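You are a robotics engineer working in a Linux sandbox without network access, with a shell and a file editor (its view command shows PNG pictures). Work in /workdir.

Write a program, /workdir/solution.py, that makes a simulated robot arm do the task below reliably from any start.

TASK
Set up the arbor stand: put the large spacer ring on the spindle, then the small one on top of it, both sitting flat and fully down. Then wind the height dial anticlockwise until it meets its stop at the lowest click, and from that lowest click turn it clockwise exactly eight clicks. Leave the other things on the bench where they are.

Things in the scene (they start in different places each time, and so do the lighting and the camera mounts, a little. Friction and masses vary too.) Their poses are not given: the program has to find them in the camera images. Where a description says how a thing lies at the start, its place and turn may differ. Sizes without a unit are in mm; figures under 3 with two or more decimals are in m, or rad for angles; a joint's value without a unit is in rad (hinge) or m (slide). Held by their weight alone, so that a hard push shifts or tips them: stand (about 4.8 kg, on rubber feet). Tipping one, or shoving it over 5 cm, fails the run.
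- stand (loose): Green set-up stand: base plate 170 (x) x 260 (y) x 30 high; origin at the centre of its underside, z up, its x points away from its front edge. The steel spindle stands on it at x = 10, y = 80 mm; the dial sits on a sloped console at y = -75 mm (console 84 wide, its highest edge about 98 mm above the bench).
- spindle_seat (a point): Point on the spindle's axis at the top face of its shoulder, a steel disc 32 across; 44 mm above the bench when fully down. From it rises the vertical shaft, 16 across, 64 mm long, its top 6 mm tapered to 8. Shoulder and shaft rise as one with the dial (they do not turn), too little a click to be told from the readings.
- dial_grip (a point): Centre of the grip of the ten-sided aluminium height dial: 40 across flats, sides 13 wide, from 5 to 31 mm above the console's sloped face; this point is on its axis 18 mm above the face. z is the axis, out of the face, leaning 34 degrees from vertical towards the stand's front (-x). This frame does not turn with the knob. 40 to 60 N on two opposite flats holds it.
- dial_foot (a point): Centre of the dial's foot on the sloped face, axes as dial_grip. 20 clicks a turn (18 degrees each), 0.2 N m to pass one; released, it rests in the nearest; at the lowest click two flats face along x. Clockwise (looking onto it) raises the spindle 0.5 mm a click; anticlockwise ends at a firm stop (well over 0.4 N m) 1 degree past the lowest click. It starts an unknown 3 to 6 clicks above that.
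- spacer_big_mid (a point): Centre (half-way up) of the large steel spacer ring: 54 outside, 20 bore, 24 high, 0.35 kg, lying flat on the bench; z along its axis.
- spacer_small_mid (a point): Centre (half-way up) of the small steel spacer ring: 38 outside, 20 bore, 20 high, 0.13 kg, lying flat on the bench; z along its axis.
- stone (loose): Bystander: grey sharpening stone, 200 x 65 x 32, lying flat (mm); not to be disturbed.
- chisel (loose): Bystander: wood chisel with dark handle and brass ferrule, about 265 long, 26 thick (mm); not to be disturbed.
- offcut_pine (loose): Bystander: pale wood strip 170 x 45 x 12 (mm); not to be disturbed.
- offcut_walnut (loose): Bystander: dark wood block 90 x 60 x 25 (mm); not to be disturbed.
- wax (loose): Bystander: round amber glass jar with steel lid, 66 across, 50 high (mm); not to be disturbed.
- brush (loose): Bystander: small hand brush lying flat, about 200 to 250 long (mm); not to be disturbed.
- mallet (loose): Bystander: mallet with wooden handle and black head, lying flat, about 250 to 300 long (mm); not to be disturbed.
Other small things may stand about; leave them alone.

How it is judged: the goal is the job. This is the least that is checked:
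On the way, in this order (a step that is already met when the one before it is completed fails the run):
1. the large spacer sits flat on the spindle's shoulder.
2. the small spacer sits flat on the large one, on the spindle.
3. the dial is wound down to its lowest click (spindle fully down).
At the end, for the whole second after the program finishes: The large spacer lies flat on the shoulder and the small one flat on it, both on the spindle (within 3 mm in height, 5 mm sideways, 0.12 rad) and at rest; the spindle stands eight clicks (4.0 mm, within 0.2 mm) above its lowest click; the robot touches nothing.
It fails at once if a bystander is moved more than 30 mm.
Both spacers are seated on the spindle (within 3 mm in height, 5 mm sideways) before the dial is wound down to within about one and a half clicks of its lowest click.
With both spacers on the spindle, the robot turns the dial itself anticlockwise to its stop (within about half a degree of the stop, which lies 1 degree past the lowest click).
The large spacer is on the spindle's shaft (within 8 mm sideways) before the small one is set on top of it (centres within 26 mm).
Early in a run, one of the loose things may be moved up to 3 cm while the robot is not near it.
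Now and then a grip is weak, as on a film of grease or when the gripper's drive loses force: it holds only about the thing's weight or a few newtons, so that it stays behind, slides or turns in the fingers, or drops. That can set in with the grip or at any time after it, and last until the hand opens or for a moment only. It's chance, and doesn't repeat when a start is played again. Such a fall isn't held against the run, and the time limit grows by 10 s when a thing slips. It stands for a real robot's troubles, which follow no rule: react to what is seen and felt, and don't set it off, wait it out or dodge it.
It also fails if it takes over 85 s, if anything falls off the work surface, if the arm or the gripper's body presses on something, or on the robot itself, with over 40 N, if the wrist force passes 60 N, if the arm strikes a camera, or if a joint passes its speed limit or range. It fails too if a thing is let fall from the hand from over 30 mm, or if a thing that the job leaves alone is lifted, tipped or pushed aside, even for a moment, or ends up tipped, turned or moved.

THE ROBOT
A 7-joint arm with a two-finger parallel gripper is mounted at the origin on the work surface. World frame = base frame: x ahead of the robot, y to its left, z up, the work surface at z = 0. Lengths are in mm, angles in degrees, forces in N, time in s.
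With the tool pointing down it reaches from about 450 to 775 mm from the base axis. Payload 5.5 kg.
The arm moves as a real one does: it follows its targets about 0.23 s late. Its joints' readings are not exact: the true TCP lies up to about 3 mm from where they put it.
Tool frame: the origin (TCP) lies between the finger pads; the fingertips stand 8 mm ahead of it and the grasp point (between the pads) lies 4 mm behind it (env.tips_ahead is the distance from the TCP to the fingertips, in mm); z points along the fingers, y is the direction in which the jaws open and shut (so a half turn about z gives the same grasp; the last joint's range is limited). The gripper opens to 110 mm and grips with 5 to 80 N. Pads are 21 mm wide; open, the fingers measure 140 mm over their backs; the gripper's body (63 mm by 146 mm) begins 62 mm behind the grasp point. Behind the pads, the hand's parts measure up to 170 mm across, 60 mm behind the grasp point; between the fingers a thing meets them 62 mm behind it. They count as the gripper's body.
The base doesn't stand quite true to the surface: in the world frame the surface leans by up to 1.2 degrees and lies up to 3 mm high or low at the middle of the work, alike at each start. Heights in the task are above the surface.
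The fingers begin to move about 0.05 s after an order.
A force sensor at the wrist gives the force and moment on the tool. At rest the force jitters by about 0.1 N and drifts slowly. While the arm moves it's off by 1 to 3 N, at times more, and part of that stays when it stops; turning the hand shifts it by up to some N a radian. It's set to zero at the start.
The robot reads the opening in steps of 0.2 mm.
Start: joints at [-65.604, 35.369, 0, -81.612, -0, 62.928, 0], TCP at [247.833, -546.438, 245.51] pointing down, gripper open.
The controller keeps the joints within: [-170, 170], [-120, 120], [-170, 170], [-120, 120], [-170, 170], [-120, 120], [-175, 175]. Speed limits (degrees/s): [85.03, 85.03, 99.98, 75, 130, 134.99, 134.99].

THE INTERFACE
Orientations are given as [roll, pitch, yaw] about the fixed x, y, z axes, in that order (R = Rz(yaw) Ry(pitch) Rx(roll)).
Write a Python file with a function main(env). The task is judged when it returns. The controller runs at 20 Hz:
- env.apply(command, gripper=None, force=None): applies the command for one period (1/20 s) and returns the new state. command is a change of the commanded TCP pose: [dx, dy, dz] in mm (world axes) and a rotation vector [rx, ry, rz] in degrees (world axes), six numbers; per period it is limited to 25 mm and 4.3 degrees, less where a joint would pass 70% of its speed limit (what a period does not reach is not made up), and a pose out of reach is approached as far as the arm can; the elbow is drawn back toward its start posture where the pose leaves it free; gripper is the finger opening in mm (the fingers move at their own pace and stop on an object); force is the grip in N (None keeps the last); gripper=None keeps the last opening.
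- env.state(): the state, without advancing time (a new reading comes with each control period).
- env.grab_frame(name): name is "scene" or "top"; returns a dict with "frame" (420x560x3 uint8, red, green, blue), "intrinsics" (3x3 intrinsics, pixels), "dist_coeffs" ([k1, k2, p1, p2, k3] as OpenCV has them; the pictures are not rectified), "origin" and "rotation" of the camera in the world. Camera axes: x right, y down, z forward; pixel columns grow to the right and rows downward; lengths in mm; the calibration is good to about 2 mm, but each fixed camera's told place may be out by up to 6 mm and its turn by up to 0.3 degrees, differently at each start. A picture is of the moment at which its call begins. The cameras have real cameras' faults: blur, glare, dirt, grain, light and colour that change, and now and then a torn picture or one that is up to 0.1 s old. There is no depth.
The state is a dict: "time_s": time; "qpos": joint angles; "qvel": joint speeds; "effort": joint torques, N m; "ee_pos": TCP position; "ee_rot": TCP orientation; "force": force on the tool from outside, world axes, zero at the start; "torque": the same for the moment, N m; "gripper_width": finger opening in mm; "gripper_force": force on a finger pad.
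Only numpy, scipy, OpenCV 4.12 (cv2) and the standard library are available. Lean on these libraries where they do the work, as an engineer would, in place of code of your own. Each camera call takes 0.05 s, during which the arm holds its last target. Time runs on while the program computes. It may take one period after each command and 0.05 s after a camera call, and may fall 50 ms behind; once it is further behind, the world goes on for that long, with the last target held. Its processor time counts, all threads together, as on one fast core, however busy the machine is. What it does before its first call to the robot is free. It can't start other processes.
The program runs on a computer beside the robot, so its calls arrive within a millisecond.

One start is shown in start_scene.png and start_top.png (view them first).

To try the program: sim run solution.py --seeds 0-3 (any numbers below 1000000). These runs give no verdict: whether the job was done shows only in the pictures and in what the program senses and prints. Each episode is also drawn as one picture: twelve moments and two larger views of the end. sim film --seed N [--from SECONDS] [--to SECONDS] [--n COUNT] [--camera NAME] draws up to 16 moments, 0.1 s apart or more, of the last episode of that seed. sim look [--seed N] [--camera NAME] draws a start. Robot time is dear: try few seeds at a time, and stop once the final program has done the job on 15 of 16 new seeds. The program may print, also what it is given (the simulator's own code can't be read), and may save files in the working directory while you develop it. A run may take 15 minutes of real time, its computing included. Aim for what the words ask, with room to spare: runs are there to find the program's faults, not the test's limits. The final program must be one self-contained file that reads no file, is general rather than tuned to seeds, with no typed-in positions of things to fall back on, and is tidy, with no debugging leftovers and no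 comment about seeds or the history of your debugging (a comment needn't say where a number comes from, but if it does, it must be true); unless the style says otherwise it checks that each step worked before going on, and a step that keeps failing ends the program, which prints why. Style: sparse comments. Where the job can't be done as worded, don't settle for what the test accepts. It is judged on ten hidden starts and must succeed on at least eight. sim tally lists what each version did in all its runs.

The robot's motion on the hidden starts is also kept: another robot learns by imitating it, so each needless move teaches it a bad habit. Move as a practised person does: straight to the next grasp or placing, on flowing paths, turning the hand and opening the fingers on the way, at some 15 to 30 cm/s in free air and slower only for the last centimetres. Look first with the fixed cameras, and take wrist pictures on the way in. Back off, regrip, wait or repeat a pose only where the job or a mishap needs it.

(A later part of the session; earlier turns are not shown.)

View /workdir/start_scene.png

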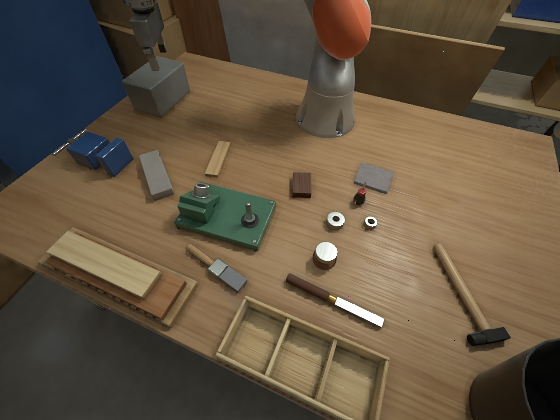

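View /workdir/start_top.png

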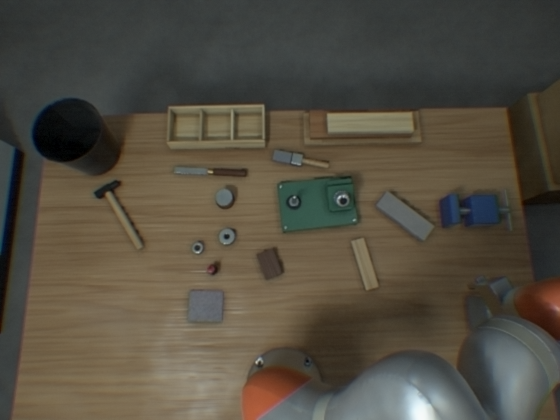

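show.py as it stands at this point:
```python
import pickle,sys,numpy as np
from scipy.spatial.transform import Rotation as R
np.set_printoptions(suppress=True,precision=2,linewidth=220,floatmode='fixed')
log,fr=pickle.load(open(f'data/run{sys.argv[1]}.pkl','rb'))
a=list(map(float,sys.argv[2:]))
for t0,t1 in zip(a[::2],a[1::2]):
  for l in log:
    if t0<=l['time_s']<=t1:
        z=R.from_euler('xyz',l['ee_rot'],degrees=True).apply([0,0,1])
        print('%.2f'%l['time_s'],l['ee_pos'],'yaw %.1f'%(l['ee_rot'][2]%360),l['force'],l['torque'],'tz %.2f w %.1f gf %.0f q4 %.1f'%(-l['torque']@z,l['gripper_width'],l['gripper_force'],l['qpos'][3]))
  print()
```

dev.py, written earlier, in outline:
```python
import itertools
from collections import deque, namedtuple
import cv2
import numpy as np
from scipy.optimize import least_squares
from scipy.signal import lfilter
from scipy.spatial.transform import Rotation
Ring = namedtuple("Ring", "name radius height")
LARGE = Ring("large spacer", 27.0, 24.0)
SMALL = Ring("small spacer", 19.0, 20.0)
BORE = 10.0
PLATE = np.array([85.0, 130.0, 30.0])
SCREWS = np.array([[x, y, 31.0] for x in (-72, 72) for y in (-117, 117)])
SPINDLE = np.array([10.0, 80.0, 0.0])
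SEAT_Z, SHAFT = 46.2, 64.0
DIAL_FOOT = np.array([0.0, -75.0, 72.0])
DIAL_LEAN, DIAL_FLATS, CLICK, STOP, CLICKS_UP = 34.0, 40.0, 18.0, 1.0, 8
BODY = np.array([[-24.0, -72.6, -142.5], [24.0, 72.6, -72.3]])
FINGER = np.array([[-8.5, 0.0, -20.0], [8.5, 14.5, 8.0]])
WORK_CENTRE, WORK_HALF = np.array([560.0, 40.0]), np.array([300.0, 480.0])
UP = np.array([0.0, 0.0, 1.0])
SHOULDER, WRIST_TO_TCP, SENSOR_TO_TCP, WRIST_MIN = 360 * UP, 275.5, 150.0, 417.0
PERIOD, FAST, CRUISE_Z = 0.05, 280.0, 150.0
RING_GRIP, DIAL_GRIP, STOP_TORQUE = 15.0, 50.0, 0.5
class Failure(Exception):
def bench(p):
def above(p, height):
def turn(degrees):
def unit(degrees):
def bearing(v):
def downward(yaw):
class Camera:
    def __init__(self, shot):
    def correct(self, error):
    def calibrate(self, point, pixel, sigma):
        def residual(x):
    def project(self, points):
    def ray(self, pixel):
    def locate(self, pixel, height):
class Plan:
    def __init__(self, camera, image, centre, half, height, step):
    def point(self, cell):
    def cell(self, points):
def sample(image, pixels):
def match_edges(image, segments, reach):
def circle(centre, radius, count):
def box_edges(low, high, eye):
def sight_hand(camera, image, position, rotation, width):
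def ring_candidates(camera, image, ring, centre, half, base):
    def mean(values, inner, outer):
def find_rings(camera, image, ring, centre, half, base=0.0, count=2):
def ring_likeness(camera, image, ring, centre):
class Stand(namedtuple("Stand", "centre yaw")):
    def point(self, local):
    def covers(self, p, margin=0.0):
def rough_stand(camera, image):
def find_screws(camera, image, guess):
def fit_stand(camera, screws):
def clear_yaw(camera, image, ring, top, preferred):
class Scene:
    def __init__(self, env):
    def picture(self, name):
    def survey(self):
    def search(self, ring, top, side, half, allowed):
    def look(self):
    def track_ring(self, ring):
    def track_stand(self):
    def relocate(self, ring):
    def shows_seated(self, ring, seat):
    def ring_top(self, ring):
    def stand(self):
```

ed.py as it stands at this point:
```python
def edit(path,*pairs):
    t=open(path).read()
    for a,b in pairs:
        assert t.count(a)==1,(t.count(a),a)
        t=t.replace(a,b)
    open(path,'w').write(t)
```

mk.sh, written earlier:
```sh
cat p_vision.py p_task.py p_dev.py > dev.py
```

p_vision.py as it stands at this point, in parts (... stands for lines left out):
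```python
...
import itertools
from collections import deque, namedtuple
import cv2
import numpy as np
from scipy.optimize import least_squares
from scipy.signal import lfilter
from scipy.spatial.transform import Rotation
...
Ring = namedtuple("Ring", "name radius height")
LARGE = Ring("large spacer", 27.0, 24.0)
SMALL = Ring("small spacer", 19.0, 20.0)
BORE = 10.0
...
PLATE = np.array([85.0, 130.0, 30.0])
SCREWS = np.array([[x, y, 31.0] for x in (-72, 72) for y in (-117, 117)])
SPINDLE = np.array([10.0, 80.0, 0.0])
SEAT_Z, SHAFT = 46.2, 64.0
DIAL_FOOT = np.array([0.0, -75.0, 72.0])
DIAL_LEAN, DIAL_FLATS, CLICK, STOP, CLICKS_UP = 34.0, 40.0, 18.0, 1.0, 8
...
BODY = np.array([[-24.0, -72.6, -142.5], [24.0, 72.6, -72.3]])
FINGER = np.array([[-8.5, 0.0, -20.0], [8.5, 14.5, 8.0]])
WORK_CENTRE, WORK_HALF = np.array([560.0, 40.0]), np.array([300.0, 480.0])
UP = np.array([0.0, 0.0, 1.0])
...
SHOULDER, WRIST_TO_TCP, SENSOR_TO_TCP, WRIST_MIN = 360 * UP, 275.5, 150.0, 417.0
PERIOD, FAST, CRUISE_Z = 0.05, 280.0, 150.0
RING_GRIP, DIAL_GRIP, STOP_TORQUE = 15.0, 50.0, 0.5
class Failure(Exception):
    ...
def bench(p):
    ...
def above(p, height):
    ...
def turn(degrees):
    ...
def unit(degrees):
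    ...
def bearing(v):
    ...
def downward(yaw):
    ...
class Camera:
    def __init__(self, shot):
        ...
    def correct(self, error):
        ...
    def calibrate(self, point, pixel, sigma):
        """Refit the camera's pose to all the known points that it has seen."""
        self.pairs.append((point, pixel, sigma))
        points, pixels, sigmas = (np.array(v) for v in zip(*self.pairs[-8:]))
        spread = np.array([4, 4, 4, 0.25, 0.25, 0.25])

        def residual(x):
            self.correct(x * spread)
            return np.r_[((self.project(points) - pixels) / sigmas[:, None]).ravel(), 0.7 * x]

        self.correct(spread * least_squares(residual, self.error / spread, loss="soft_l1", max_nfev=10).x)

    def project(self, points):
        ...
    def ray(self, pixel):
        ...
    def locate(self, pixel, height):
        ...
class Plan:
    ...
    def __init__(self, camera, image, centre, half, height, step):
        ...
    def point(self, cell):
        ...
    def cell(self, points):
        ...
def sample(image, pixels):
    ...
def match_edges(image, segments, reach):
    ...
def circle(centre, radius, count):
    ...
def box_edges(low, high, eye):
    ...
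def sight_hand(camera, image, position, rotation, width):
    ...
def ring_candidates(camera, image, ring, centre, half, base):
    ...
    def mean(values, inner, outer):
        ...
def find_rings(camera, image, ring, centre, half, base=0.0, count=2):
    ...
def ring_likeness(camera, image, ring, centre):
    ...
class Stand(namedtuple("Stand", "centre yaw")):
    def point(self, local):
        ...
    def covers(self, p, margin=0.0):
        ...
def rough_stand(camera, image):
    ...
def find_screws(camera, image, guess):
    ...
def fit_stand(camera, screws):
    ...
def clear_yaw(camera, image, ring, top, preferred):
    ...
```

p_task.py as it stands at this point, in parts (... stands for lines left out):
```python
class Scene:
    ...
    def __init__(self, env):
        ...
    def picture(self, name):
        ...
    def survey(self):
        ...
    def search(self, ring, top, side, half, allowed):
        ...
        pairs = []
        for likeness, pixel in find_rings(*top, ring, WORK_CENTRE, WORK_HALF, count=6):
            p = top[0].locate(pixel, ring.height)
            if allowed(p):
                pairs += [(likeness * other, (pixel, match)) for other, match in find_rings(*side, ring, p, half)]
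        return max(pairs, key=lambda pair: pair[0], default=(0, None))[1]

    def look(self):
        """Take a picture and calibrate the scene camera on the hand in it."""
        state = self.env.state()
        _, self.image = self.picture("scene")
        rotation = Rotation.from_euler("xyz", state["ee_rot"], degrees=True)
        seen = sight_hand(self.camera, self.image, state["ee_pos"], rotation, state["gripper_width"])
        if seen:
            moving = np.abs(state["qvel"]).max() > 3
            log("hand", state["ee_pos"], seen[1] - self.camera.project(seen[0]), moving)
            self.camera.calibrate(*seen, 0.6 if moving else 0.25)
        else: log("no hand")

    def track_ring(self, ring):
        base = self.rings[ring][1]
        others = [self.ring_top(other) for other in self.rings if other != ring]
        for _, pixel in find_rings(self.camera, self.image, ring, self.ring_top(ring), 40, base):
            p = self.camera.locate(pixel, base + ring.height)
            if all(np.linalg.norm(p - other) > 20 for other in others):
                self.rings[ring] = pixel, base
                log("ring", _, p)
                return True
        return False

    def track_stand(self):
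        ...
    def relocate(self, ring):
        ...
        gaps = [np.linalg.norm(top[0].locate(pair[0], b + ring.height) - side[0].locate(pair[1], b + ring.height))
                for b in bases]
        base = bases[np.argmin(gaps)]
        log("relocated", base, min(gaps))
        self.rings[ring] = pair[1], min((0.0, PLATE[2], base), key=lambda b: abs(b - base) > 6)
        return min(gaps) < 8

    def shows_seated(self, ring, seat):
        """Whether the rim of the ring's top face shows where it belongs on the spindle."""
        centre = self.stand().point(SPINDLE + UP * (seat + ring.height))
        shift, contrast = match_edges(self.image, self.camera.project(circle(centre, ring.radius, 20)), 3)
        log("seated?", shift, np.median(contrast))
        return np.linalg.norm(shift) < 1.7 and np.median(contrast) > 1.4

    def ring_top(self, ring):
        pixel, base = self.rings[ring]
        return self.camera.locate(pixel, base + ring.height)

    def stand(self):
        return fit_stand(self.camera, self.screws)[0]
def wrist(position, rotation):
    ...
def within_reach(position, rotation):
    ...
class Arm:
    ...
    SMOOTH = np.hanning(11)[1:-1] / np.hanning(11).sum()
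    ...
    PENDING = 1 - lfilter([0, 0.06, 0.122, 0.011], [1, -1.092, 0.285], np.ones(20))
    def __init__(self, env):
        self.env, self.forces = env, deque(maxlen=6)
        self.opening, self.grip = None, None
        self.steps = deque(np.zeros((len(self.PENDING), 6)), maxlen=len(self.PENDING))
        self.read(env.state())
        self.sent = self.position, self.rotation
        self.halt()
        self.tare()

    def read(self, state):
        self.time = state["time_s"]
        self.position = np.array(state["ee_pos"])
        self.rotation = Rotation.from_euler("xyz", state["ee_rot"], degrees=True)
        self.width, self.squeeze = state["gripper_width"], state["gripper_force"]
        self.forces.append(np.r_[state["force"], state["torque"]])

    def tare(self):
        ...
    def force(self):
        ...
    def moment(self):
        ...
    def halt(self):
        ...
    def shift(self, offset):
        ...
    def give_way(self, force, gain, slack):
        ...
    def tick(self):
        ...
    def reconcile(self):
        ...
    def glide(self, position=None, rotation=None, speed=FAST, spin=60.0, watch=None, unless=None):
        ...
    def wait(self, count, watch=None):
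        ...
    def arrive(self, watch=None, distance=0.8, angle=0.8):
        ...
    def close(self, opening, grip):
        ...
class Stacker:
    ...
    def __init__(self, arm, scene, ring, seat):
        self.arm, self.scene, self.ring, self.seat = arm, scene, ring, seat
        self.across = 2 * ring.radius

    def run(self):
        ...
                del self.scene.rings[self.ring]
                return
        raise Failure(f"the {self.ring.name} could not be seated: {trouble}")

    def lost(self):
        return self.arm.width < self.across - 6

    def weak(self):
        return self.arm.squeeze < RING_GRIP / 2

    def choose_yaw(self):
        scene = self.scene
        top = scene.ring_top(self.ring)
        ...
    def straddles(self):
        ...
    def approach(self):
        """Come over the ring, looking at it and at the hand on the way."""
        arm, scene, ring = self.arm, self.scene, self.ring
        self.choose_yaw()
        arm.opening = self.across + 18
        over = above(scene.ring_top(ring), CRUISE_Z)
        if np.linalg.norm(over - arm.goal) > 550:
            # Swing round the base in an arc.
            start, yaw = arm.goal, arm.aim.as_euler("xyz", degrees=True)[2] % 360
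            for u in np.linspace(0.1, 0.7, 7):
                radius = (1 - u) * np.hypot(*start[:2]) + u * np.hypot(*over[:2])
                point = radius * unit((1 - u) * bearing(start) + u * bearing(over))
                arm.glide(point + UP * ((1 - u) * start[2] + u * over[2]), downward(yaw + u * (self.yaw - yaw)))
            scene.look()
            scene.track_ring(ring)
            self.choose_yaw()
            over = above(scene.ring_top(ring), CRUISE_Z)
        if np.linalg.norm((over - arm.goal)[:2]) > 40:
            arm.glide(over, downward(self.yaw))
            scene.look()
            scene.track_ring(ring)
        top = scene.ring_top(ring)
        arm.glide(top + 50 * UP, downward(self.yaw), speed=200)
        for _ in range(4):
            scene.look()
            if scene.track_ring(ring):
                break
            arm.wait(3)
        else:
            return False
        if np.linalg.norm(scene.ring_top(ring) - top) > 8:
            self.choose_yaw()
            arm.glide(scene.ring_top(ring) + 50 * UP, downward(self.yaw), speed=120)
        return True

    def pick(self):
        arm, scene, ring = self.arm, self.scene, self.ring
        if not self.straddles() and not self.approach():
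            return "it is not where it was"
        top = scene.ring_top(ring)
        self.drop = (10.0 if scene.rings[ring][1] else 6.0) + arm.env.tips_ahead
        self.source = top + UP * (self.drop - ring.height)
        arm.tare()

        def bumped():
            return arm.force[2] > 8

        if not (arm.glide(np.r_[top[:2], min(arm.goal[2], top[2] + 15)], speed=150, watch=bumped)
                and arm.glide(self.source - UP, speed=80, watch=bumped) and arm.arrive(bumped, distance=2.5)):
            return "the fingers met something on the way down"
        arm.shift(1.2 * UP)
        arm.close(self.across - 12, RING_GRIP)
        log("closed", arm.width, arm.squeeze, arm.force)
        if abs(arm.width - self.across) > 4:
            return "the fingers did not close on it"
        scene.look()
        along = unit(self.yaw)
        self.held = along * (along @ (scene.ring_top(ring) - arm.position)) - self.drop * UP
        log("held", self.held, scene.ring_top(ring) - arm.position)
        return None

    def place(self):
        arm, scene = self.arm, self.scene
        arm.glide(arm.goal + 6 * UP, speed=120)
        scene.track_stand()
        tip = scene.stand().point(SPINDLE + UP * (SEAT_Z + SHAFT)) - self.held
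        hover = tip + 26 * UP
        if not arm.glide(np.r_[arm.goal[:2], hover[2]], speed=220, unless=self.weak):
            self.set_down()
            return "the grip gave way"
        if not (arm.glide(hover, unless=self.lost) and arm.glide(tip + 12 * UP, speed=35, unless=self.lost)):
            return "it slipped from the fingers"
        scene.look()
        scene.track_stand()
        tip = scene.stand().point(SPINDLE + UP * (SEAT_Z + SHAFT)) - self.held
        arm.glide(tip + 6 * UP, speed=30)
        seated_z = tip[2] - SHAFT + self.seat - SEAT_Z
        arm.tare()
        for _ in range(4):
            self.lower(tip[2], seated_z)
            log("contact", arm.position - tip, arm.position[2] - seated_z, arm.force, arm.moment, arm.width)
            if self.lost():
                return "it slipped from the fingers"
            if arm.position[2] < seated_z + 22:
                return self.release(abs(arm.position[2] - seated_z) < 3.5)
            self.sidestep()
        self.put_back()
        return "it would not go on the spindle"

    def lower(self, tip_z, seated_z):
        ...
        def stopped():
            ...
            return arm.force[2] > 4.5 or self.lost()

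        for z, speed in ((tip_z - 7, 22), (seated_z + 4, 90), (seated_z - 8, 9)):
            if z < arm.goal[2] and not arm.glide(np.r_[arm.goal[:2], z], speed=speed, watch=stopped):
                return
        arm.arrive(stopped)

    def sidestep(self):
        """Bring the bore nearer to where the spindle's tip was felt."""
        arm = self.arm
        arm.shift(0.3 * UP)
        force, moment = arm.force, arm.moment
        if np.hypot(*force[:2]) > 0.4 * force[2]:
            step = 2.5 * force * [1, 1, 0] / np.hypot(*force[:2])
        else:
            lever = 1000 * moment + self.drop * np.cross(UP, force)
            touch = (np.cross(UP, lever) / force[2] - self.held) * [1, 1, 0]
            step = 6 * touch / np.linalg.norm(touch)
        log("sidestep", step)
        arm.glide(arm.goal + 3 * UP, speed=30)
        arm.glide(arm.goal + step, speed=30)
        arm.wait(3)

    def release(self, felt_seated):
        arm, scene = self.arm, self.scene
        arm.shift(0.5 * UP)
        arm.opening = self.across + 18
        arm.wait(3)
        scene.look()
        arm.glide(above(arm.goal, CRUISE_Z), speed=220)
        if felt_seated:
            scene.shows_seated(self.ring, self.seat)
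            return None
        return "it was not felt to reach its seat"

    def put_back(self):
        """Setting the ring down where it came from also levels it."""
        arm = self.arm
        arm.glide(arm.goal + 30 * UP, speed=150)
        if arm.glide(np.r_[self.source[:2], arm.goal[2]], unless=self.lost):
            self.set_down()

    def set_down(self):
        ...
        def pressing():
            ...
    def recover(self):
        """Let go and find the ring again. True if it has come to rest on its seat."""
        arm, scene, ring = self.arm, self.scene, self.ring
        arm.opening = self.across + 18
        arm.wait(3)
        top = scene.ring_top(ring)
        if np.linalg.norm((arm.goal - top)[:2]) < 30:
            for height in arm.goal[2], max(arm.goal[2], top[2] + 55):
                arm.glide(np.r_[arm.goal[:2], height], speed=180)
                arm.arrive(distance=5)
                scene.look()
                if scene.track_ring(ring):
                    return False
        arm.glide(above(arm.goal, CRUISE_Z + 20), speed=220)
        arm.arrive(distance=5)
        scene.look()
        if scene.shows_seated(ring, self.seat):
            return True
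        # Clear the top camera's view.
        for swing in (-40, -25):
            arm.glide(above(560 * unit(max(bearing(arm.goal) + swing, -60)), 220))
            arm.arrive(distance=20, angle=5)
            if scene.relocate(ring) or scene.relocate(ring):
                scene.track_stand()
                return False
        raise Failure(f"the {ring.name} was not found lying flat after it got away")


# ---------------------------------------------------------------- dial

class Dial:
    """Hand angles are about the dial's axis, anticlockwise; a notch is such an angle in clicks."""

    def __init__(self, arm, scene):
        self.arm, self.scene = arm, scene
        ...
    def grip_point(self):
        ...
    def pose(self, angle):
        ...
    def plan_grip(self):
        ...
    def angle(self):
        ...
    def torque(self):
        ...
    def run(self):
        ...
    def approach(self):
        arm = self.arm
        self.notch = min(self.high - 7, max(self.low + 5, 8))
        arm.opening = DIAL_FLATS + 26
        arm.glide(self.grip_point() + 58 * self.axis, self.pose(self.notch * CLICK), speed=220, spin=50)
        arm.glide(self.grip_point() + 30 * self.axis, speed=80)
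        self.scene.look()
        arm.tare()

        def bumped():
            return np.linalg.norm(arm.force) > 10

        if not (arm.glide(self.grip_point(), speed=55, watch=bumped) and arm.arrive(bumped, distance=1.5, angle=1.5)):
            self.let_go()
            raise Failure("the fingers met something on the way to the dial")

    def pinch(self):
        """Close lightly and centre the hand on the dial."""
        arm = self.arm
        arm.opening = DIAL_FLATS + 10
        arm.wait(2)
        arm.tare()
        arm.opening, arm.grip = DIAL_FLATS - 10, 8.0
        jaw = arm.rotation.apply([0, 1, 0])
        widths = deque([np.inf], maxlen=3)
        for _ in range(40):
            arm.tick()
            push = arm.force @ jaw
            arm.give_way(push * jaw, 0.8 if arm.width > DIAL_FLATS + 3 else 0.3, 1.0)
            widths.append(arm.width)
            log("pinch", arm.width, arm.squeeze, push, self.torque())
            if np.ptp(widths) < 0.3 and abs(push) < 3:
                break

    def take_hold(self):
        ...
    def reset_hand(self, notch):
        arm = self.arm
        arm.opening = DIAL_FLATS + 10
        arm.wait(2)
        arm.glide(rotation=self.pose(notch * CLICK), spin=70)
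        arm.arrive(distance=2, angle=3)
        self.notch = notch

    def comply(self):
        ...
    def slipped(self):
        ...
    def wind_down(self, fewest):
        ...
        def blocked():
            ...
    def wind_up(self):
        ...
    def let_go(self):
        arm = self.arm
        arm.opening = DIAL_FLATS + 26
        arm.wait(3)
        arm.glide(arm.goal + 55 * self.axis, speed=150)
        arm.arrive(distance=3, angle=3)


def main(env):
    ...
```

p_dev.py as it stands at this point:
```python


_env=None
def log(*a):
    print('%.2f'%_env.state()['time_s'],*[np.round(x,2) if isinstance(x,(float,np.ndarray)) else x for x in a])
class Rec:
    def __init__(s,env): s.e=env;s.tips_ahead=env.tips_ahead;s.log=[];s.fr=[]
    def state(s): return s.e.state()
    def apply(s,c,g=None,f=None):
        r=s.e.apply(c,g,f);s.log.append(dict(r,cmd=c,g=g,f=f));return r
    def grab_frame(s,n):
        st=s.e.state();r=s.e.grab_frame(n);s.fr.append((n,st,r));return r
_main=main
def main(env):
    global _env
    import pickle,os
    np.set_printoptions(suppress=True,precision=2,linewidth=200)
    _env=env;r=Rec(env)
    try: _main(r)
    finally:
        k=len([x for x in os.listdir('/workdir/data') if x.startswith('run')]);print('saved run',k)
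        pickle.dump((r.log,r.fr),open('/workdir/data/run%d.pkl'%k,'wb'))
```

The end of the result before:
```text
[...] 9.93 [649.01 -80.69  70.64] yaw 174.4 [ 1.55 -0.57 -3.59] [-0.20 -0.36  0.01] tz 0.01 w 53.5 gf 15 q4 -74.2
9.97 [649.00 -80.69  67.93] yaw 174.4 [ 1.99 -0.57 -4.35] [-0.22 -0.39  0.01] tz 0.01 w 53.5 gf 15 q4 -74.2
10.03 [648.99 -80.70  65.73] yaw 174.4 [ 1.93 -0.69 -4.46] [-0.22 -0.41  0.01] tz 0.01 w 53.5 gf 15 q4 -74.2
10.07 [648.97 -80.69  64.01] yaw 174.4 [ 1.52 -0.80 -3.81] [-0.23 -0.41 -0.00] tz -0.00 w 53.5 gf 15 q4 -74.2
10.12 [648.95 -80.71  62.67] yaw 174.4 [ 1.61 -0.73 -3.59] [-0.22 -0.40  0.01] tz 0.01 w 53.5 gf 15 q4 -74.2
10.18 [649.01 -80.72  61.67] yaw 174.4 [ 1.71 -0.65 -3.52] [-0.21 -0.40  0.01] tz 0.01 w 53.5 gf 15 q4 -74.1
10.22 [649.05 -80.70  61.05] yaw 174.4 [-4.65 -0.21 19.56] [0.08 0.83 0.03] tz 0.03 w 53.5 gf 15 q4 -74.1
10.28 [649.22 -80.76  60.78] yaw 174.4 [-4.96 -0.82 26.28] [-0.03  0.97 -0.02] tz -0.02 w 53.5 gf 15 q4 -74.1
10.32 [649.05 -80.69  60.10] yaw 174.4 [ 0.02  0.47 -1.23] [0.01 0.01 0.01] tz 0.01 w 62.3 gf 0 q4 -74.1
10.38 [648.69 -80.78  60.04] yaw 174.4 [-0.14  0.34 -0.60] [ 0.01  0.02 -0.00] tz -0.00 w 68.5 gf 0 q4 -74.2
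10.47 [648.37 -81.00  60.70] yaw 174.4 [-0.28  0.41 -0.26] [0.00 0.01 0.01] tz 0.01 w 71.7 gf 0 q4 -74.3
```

```bash
cd /workdir; python3 show.py 2 5.6 8.2 | cut -c1-130 | awk 'NR%2'; cat > t5.py <<'E'
import dev,pickle,sys
from dev import *
ims=[]
for k in sys.argv[1:]:
    log,fr=pickle.load(open(f'data/run{k}.pkl','rb'));row=[]
    for n,s,f in fr[2:]:
        if n!='scene' or s['gripper_force']<1:continue
        c=Camera(f);row.append(cv2.resize(cv2.getRectSubPix(f['frame'],(60,60),tuple(c.project(s['ee_pos']))),None,fx=6,fy=6,interpolation=cv2.INTER_CUBIC))
    n,s,f=fr[-1];p=[l['ee_pos'] for l in log if l['gripper_force']>1 and l['ee_pos'][2]<85 and abs(l['gripper_width']-37)<1.5][-1]
    row=row[-4:]+[cv2.resize(cv2.getRectSubPix(f['frame'],(60,60),tuple(c.project(p))),None,fx=6,fy=6,interpolation=cv2.INTER_CUBIC)]
    ims.append(np.hstack(row))
cv2.imwrite('o.png',np.vstack(ims)[...,::-1])
E
python3 t5.py 0 1 2
```

View /workdir/o.png

```text
5.62 [491.71 267.75  12.41] yaw 174.4 [-0.26  0.33 -0.15] [0.00 0.01 0.00] tz 0.00 w 62.9 gf 0 q4 -93.0
5.78 [491.75 267.78  12.38] yaw 174.4 [-0.56  0.06 -1.82] [-0.03  0.09  0.01] tz 0.01 w 54.2 gf 15 q4 -93.0
5.88 [491.75 267.75  12.49] yaw 174.4 [-0.17  0.46 -4.18] [0.01 0.01 0.01] tz 0.01 w 54.2 gf 15 q4 -93.0
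5.97 [491.71 267.77  13.45] yaw 174.4 [-0.01  0.60 -4.73] [0.01 0.01 0.00] tz 0.00 w 54.2 gf 15 q4 -93.0
6.08 [491.67 267.75  17.49] yaw 174.4 [ 0.34  0.26 -5.83] [ 0.01  0.01 -0.00] tz -0.00 w 54.2 gf 15 q4 -93.1
6.17 [491.74 267.73  26.79] yaw 174.4 [ 0.09  0.16 -6.01] [0.02 0.01 0.00] tz 0.00 w 54.2 gf 15 q4 -93.3
6.28 [491.94 267.84  41.46] yaw 174.4 [ 0.19  0.34 -5.05] [ 0.00  0.01 -0.00] tz -0.00 w 54.2 gf 15 q4 -93.5
6.38 [492.20 267.92  59.67] yaw 174.4 [ 0.17  0.28 -5.22] [0.02 0.01 0.00] tz 0.00 w 54.2 gf 15 q4 -93.7
6.47 [492.38 268.04  79.70] yaw 174.4 [ 0.75  0.72 -4.28] [0.02 0.01 0.00] tz 0.00 w 54.2 gf 15 q4 -93.8
6.58 [492.68 267.48 100.08] yaw 174.4 [-0.57  2.00 -3.80] [0.06 0.05 0.00] tz 0.00 w 53.5 gf 15 q4 -93.7
6.67 [494.11 264.21 118.56] yaw 174.4 [-1.08  3.09 -3.03] [0.15 0.07 0.01] tz 0.01 w 53.5 gf 15 q4 -93.7
6.78 [498.15 255.11 132.31] yaw 174.4 [-1.24  2.02 -3.04] [ 0.18  0.09 -0.00] tz -0.00 w 53.5 gf 15 q4 -93.6
6.88 [505.40 239.18 140.51] yaw 174.4 [-0.90  2.02 -3.08] [ 0.13  0.06 -0.00] tz -0.00 w 53.5 gf 15 q4 -93.5
6.97 [514.92 218.37 144.54] yaw 174.4 [-1.13  1.46 -2.92] [0.07 0.04 0.01] tz 0.01 w 53.5 gf 15 q4 -93.4
7.08 [525.68 194.93 146.41] yaw 174.4 [ 0.04  0.71 -4.64] [0.04 0.02 0.00] tz 0.00 w 53.5 gf 15 q4 -93.1
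7.17 [536.96 170.26 147.23] yaw 174.4 [-0.29 -0.51 -3.87] [0.02 0.01 0.00] tz 0.00 w 53.5 gf 15 q4 -92.6
7.28 [548.48 145.03 147.65] yaw 174.4 [-0.24 -0.64 -4.28] [0.02 0.00 0.01] tz 0.01 w 53.5 gf 15 q4 -91.8
7.38 [560.02 119.54 147.80] yaw 174.4 [ 0.17 -0.81 -3.81] [0.02 0.01 0.00] tz 0.00 w 53.5 gf 15 q4 -90.7
7.47 [571.64  93.94 147.89] yaw 174.4 [-1.62  0.20 -4.02] [0.02 0.00 0.00] tz 0.00 w 53.5 gf 15 q4 -89.4
7.58 [583.29  68.23 147.93] yaw 174.4 [-1.26  0.66 -4.03] [ 0.01  0.01 -0.00] tz -0.00 w 53.5 gf 15 q4 -87.9
7.67 [594.99  42.55 147.98] yaw 174.4 [-0.88  0.06 -3.58] [0.01 0.00 0.00] tz 0.00 w 53.5 gf 15 q4 -86.0
7.78 [606.66  16.81 147.96] yaw 174.4 [-0.48  0.78 -3.82] [ 0.01 -0.00 -0.01] tz -0.01 w 53.5 gf 15 q4 -83.8
7.88 [618.33  -8.82 147.99] yaw 174.4 [ 0.02  1.14 -5.41] [-0.01 -0.01  0.00] tz 0.00 w 53.5 gf 15 q4 -81.4
7.97 [629.24 -33.17 147.78] yaw 174.4 [ 0.82  0.28 -3.66] [-0.08 -0.04  0.00] tz 0.00 w 53.5 gf 15 q4 -78.9
8.07 [637.99 -53.20 147.02] yaw 174.4 [ 1.57 -1.08 -3.17] [-0.15 -0.07  0.01] tz 0.01 w 53.5 gf 15 q4 -76.7
```

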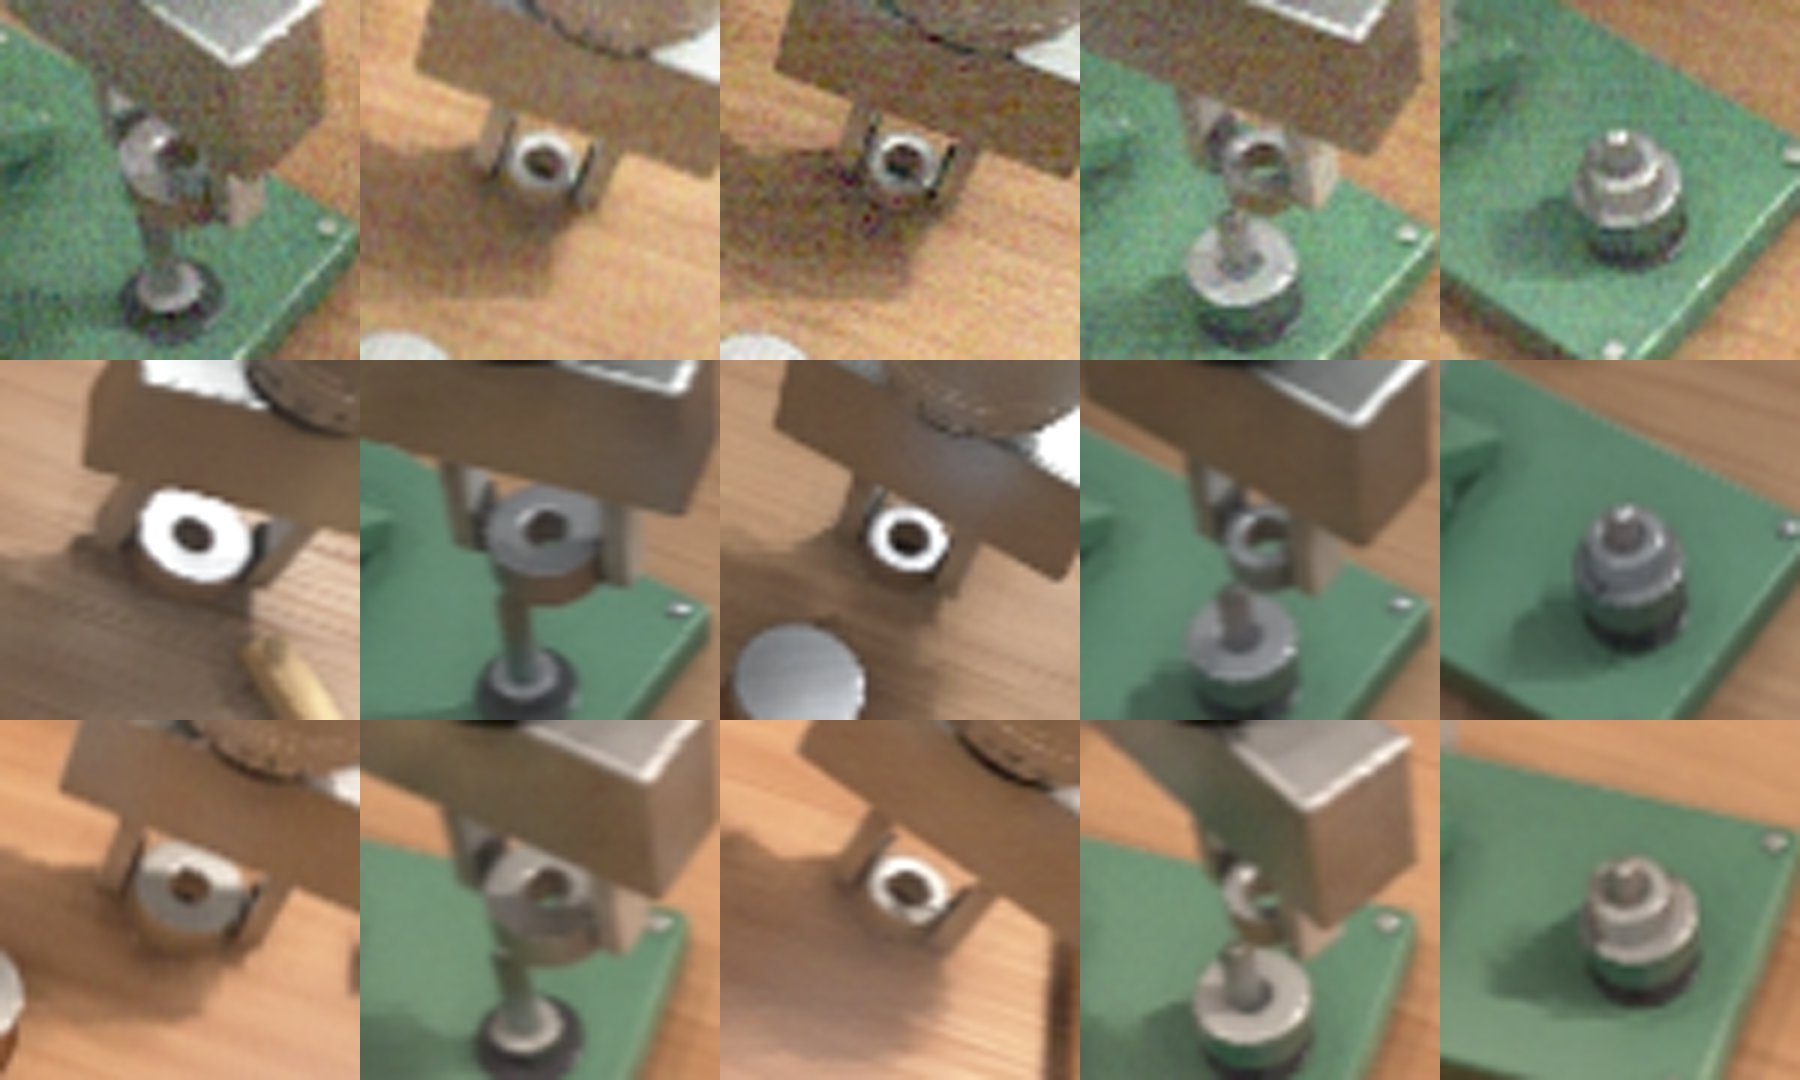

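```bash
cd /workdir; python3 - <<'E'
from ed import edit
import re
edit('p_vision.py',
('''        """Refit the camera's pose to all the known points that it has seen."""''','''        """Refit the camera's pose to the known points it has seen, most closely round this one."""'''),
('''        spread = np.array([4, 4, 4, 0.25, 0.25, 0.25])
''','''        sigmas = sigmas + np.linalg.norm(points - point, axis=1) / 250
        spread = np.array([4, 4, 4, 0.25, 0.25, 0.25])
'''))
t=open('p_task.py').read()
a=t.index('    def shows_seated');b=t.index('    def ring_top');t=t[:a]+t[b:]
a=t.index('    def look(self)');b=t.index('    def track_ring')
t=t[:a]+'''    def look(self, arm):
        """Take a picture and calibrate the scene camera on the hand in it."""
        camera, self.image = self.picture("scene")
        seen = sight_hand(camera, self.image, arm.position, arm.rotation, arm.width)
        if not seen:
            log("no hand")
            return
        point, pixel = seen
        error, motion = pixel - camera.project(point), camera.project(point + arm.advance) - camera.project(point)
        speed = np.linalg.norm(motion)
        stale = camera.pairs and speed > 1 and error @ motion < -2 * speed
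        log("hand", arm.position, error, motion, "STALE" * bool(stale))
        if not stale:
            camera.calibrate(point, pixel, 0.2 + 0.1 * speed)

    def refine_ring(self, ring):
        """Fit the outline again where the ring is already known to be."""
        top = self.ring_top(ring)
        outline = self.camera.project(np.r_[circle(top, ring.radius, 20), circle(top, BORE, 10)])
        shift, contrast = match_edges(self.image, outline, 2)
        log("refine", shift, np.median(contrast))
        if np.median(contrast) > 1.5:
            pixel, base = self.rings[ring]
            self.rings[ring] = pixel + shift, base

'''+t[b:]
t=t.replace("self.scene.look()","self.scene.look(arm)").replace("scene.look()","scene.look(arm)")
a=t.index('    def place(self)');b=t.index('    def sidestep')
t=t[:a]+'''    def tip(self):
        """Where the TCP is when the ring's bore meets the spindle's tip."""
        return self.scene.stand().point(SPINDLE + UP * (SEAT_Z + SHAFT)) - self.held

    def seated(self):
        return self.tip() + UP * (self.seat - SEAT_Z - SHAFT)

    def place(self):
        arm, scene = self.arm, self.scene
        arm.glide(arm.goal + 6 * UP, speed=120)
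        scene.track_stand()
        tip = self.tip()
        if not arm.glide(np.r_[arm.goal[:2], tip[2] + 26], speed=220, unless=self.weak):
            self.set_down()
            return "the grip gave way"
        if not (arm.glide(tip + 26 * UP, unless=self.lost) and arm.glide(tip + 4 * UP, speed=35, unless=self.lost)):
            return "it slipped from the fingers"
        scene.look(arm)
        scene.track_stand()
        log("correction", self.tip() - tip)
        arm.shift((self.tip() - tip) * [1, 1, 0])
        arm.tare()
        for _ in range(4):
            felt = self.lower()
            height = arm.position[2] - self.seated()[2]
            log("contact", felt, arm.position - self.tip(), height, arm.force, arm.moment, arm.width)
            if self.lost() and arm.position[2] > tip[2] + 5:
                return "it slipped from the fingers"
            if self.lost() or height < 24:
                on = (felt and abs(height) < 4) or self.feel_for_ring()
                self.release()
                return None if on else "it is not on its seat"
            self.sidestep()
        self.put_back()
        return "it would not go on the spindle"

    def lower(self):
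        """Go down over the spindle, yielding sideways. True if something came to bear the ring."""
        arm = self.arm
        tip, seated = self.tip()[2], self.seated()[2]

        def stopped():
            arm.give_way(arm.force * [1, 1, 0], 0.25, 2.5)
            return arm.force[2] > 4.5 or self.lost()

        for _ in range(5):
            if all(z > arm.goal[2] or arm.glide(np.r_[arm.goal[:2], z], speed=speed, watch=stopped)
                   for z, speed in ((tip - 6, 25), (seated + 5, 90), (seated - 5, 9))) and arm.arrive(stopped):
                return False
            arm.wait(1)
            if stopped():
                return not self.lost()
        return False

    def feel_for_ring(self):
        """Close the fingers round the spindle at the height of the ring's seat."""
        arm = self.arm
        arm.opening = self.across + 18
        arm.wait(4)
        arm.tare()
        if not (arm.glide(self.seated(), speed=60, watch=self.bumped) and arm.arrive(self.bumped, distance=1.5)):
            return False
        arm.close(self.across - 12, 8.0)
        log("feel", arm.width)
        return abs(arm.width - self.across) < 4

'''+t[b:]
a=t.index('    def release(');b=t.index('    def put_back')
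t=t[:a]+'''    def release(self):
        arm = self.arm
        arm.opening = self.across + 18
        arm.wait(2)
        self.scene.look(arm)
        arm.glide(above(arm.goal, CRUISE_Z), speed=220)

'''+t[b:]
a=t.index("        arm.glide(above(arm.goal, CRUISE_Z + 20)");b=t.index('# ---------------------------------------------------------------- dial')
t=t[:a]+'''        arm.glide(above(arm.goal, CRUISE_Z + 20), speed=220)
        for swing in (-40, -25):
            # Clear the top camera's view.
            arm.glide(above(560 * unit(max(bearing(arm.goal) + swing, -60)), 200))
            arm.arrive(distance=30, angle=5)
            if scene.relocate(ring) or scene.relocate(ring):
                scene.track_stand()
                return False
        arm.glide(above(self.tip(), CRUISE_Z + 20))
        arm.glide(self.tip(), speed=100)
        on = self.feel_for_ring()
        self.release()
        if not on:
            arm.arrive(distance=5)
            raise Failure(f"the {ring.name} was not found lying flat after it got away")
        return True


'''+t[b:]
open('p_task.py','w').write(t)
edit('p_task.py',
('''        self.read(env.state())
''','''        self.position = np.array(env.state()["ee_pos"])
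        self.read(env.state())
'''),
('''        self.position = np.array(state["ee_pos"])
''','''        self.advance, self.position = state["ee_pos"] - self.position, np.array(state["ee_pos"])
'''),
('''        self.across = 2 * ring.radius
''','''        self.across = 2 * ring.radius
        self.yaw, self.source, self.held = None, None, -(6 + arm.env.tips_ahead) * UP
'''),
('''        arm.tare()

        def bumped():
            return arm.force[2] > 8

        if not (arm.glide(np.r_[top[:2], min(arm.goal[2], top[2] + 15)], speed=150, watch=bumped)
                and arm.glide(self.source - UP, speed=80, watch=bumped) and arm.arrive(bumped, distance=2.5)):''',
'''        arm.tare()
        if not (arm.glide(np.r_[top[:2], min(arm.goal[2], top[2] + 15)], speed=150, watch=self.bumped)
                and arm.glide(self.source - UP, speed=80, watch=self.bumped) and arm.arrive(self.bumped, distance=2.5)):'''),
('''    def weak(self):''','''    def bumped(self):
        return self.arm.force[2] > 8

    def weak(self):'''),
('''        self.drop = (10.0 if scene.rings[ring][1] else 6.0) + arm.env.tips_ahead
        self.source = top + UP * (self.drop - ring.height)''','''        drop = (10.0 if scene.rings[ring][1] else 6.0) + arm.env.tips_ahead
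        self.source = top + UP * (drop - ring.height)'''),
('''        along = unit(self.yaw)
''','''        scene.refine_ring(ring)
        along = unit(self.yaw)
'''),
("- self.drop * UP","- drop * UP"),
("1000 * moment + self.drop * np.cross(UP, force)","1000 * moment - self.held[2] * np.cross(UP, force)"),
('''        arm.opening = DIAL_FLATS + 10
        arm.wait(2)
        arm.tare()
''','''        arm.tare()
'''),
('''            log("pinch", arm.width, arm.squeeze, push, self.torque())
            if np.ptp(widths) < 0.3 and abs(push) < 3:
                break
''','''            if np.ptp(widths) < 0.3 and abs(push) < 4:
                break
        log("pinch", _, arm.width, arm.squeeze, push, self.torque(), arm.goal - self.grip_point())
'''),
("arm.opening = DIAL_FLATS + 26\n        arm.glide(self.grip","arm.opening = DIAL_FLATS + 22\n        arm.glide(self.grip"),
("arm.opening = DIAL_FLATS + 26\n        arm.wait(3)","arm.opening = DIAL_FLATS + 22\n        arm.wait(2)"),
)
edit('p_dev.py',("print('saved run',k)","F=np.array([l['force'] for l in r.log]);print('saved run',k,'Fmax %.1f at %.2f'%(np.linalg.norm(F,axis=1).max(),r.log[np.linalg.norm(F,axis=1).argmax()]['time_s']),'q4 %.1f'%min(l['qpos'][3] for l in r.log),'q7 %.0f'%max(abs(l['qpos'][6]) for l in r.log))"))
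E
sh mk.sh; sim run dev.py --seeds 8;  sim run dev.py --seeds 11
```

```text
seed 8: ran (32.6 s, 0.15 s of it while the program computed)
  peaks (forces smoothed over 0.04 s; joint_speed as a share of its limit): {'wrist_N': 42.94, 'joint_speed': 0.42}
  printed:
    0.25 yaw 188.82 188.82
    2.50 hand [ 549.95 -165.72  191.16] [-0.6  1.4] [4.43 2.75] 
    2.50 ring 8.46174 [532.13 212.06  22.36]
    2.50 yaw 188.67 188.67
    3.50 hand [548.93  98.   161.33] [-0.4  1. ] [5.71 1.34] 
    3.50 ring 8.322259 [529.4  212.5   22.35]
    3.95 hand [534.16 193.44 140.88] [-0.3  0.2] [2.79 1.79] 
    3.95 ring 7.9273386 [528.9  213.02  22.35]
    5.20 closed 52.86 15.0 [-0.29 -1.21  1.55]
    5.25 hand [528.73 212.94  12.3 ] [-0.2  0. ] [0.   0.03] 
    5.25 refine [-0.5 -0.1] 2.5075336
    5.25 held [  0.03   0.   -14.  ] [ 0.16 -0.83 10.04]
    5.30 stand True Stand(centre=array([523.25, -47.84]), yaw=np.float64(8.451180258833379))
    7.25 hand [520.62  35.95 139.65] [0.7 0.1] [-0.52  0.27] 
    7.25 stand True Stand(centre=array([524.3 , -48.98]), yaw=np.float64(8.550671646535147))
    7.25 correction [ 0.91 -1.14 -0.  ]
    9.30 contact True [ -0.57   0.65 -64.35] -0.35 [-4.03  1.88 28.75] [-0.03  0.16  0.01] 52.86
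    9.45 hand [521.45  32.36  57.16] [-0.2  0. ] [ 0.05 -0.02] 
    9.85 yaw 182.4 182.4
    10.90 hand [495.   195.9  147.93] [-0.8  0.1] [6.01 0.78] 
    10.90 ring 6.707417 [474.59 316.02  18.49]
    11.35 hand [477.49 295.86 138.37] [-0.2  0.3] [2.8  1.59] 
    11.35 ring 6.075183 [474.08 316.31  18.49]
    12.60 closed 36.51 15.0 [-0.47 -1.57 -0.82]
    12.65 hand [473.95 316.21  12.37] [0. 0.] [-0.02  0.02] 
    12.65 refine [-0.4 -0.1] 1.4403661
    12.65 held [  0.15   0.01 -14.  ] [0.15 0.06 6.12]
    12.70 stand False Stand(centre=array([523.62, -47.84]), yaw=np.float64(8.543263833518127))
    15.05 hand [519.9   35.66 139.68] [ 0.4 -0.2] [-0.55  0.34] 
    15.05 stand True Stand(centre=array([524.6 , -48.64]), yaw=np.float64(8.77852765341052))
    15.05 correction [ 0.65 -0.81  0.  ]
    16.80 contact True [ -0.31   0.23 -40.37] -0.37 [-1.17  1.07 23.76] [-0.11  0.05  0.  ] 36.51
    16.95 hand [521.41  32.19  81.1 ] [0. 0.] [ 0.05 -0.04] 
    17.25 dial plan -10.0 4 11
    19.75 hand [ 495.62 -121.74  131.84] [0.8 0.3] [-0.81  0.16] 
    21.60 pinch 13 41.66 8.03 -3.61 0.02 [-0.99  0.22 -0.63]
    22.70 pinch 4 40.1 8.0 -0.87 -0.05 [-0.99  0.22 -0.63]
    24.75 stop 162.36 162.0 -0.85 39.65
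    28.70 pinch 4 39.87 8.0 0.31 -0.08 [-1.83  0.08  1.04]
    done: both spacers seated, dial eight clicks above its lowest
    saved run 3 Fmax 43.6 at 26.50 q4 -118.9 q7 54
seed 8 drawn, picture: /workdir/pics/film_34_8.png
1 run
seed 11: ran (38.73 s, 0.08 s of it while the program computed)
  peaks (forces smoothed over 0.04 s; joint_speed as a share of its limit): {'wrist_N': 31.95, 'joint_speed': 0.35}
  printed:
    0.18 yaw 197.84 197.84
    2.53 hand [ 551.42 -154.91  191.11] [0.2 0.1] [4.51 3.07] 
    2.53 ring 8.739563 [515.46 202.28  22.24]
    2.53 yaw 199.13 199.13
    3.43 hand [541.84  86.54 162.74] [-1.  -0.7] [5.85 1.36] 
    3.43 ring 4.894064 [516.47 204.81  22.25]
    3.88 hand [519.53 183.58 140.99] [-0.5 -0.3] [2.88 1.8 ] 
    3.88 ring 4.73214 [516.88 205.93  22.26]
    5.13 closed 54.43 15.01 [-0.54 -1.51  0.42]
    5.18 hand [516.72 205.8   12.2 ] [ 0.  -0.5] [-0.02  0.03] 
    5.18 refine [-0.2 -0.2] 3.1647782
    5.18 held [  1.12   0.39 -14.  ] [ 1.31 -0.16 10.06]
    5.23 stand True Stand(centre=array([ 503.73, -166.31]), yaw=np.float64(-11.812322580441517))
    7.58 hand [527.51 -87.36 139.23] [0.5 0.5] [-0.44  0.25] 
    7.58 stand True Stand(centre=array([ 502.67, -168.41]), yaw=np.float64(-11.744128907574376))
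    7.58 correction [-1.15 -2.07 -0.01]
    9.18 contact True [  0.41   0.56 -58.86] 5.14 [-1.04  1.74 36.11] [0.18 0.06 0.05] 53.54
    10.13 feel 53.76
    10.28 hand [527.57 -92.46  57.51] [ 0.  -0.1] [-0.01  0.03] 
    10.68 yaw 191.97 191.97
    12.23 hand [532.79 210.85 148.34] [-1.  -0.1] [5.92 2.  ] 
    12.23 ring 2.9430945 [534.67 331.35  18.85]
    12.68 hand [533.72 311.   138.71] [-0.7 -0.3] [2.78 2.18] 
    12.68 ring 3.7450297 [535.06 332.31  18.85]
    13.93 closed 38.08 15.01 [-0.07 -0.17 -1.28]
    13.98 hand [534.92 332.24  12.75] [0.5 0.1] [0.   0.02] 
    13.98 refine [0.1 0.2] 1.4847206
    13.98 held [ -0.03  -0.01 -14.  ] [ 0.21 -1.15  6.1 ]
    14.03 stand True Stand(centre=array([ 503.1 , -166.78]), yaw=np.float64(-11.846838986043792))
    16.83 hand [528.24 -87.37 139.25] [0.5 0.1] [-0.45  0.23] 
    16.83 stand True Stand(centre=array([ 503.23, -168.12]), yaw=np.float64(-11.750337170442176))
    16.83 correction [ 0.01 -1.3  -0.01]
    18.63 contact True [  0.     0.67 -40.66] -0.66 [-2.88  2.74 28.29] [-0.03  0.09 -0.  ] 38.08
    18.78 hand [528.91 -91.08  80.29] [ 0.2 -0.2] [ 0.12 -0.03] 
    19.08 dial plan -16.0 5 12
    21.73 hand [ 450.57 -226.99  131.66] [0.5 1. ] [-0.48 -0.01] 
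    23.58 pinch 14 39.87 8.04 3.93 -0.07 [ 3.08 -0.64  2.12]
    24.73 stop 127.14 162.0 -0.55 39.65
    dial: the grip slipped; counting again from the stop
    25.43 pinch 5 40.1 7.98 3.74 -0.03 [4.09 0.32 3.07]
    27.53 stop 164.24 198.0 -0.71 39.65
    dial: the grip slipped; counting again from the stop
    29.28 pinch 11 39.87 8.0 -3.74 0.1 [3.92 0.8  2.89]
    29.93 stop 127.4 126.0 -0.6 39.65
    34.03 pinch 14 39.87 8.0 3.52 -0.12 [2.85 3.95 2.97]
    done: both spacers seated, dial eight clicks above its lowest
    saved run 4 Fmax 33.7 at 9.23 q4 -118.9 q7 28
seed 11 drawn, picture: /workdir/pics/film_35_11.png
1 run
```

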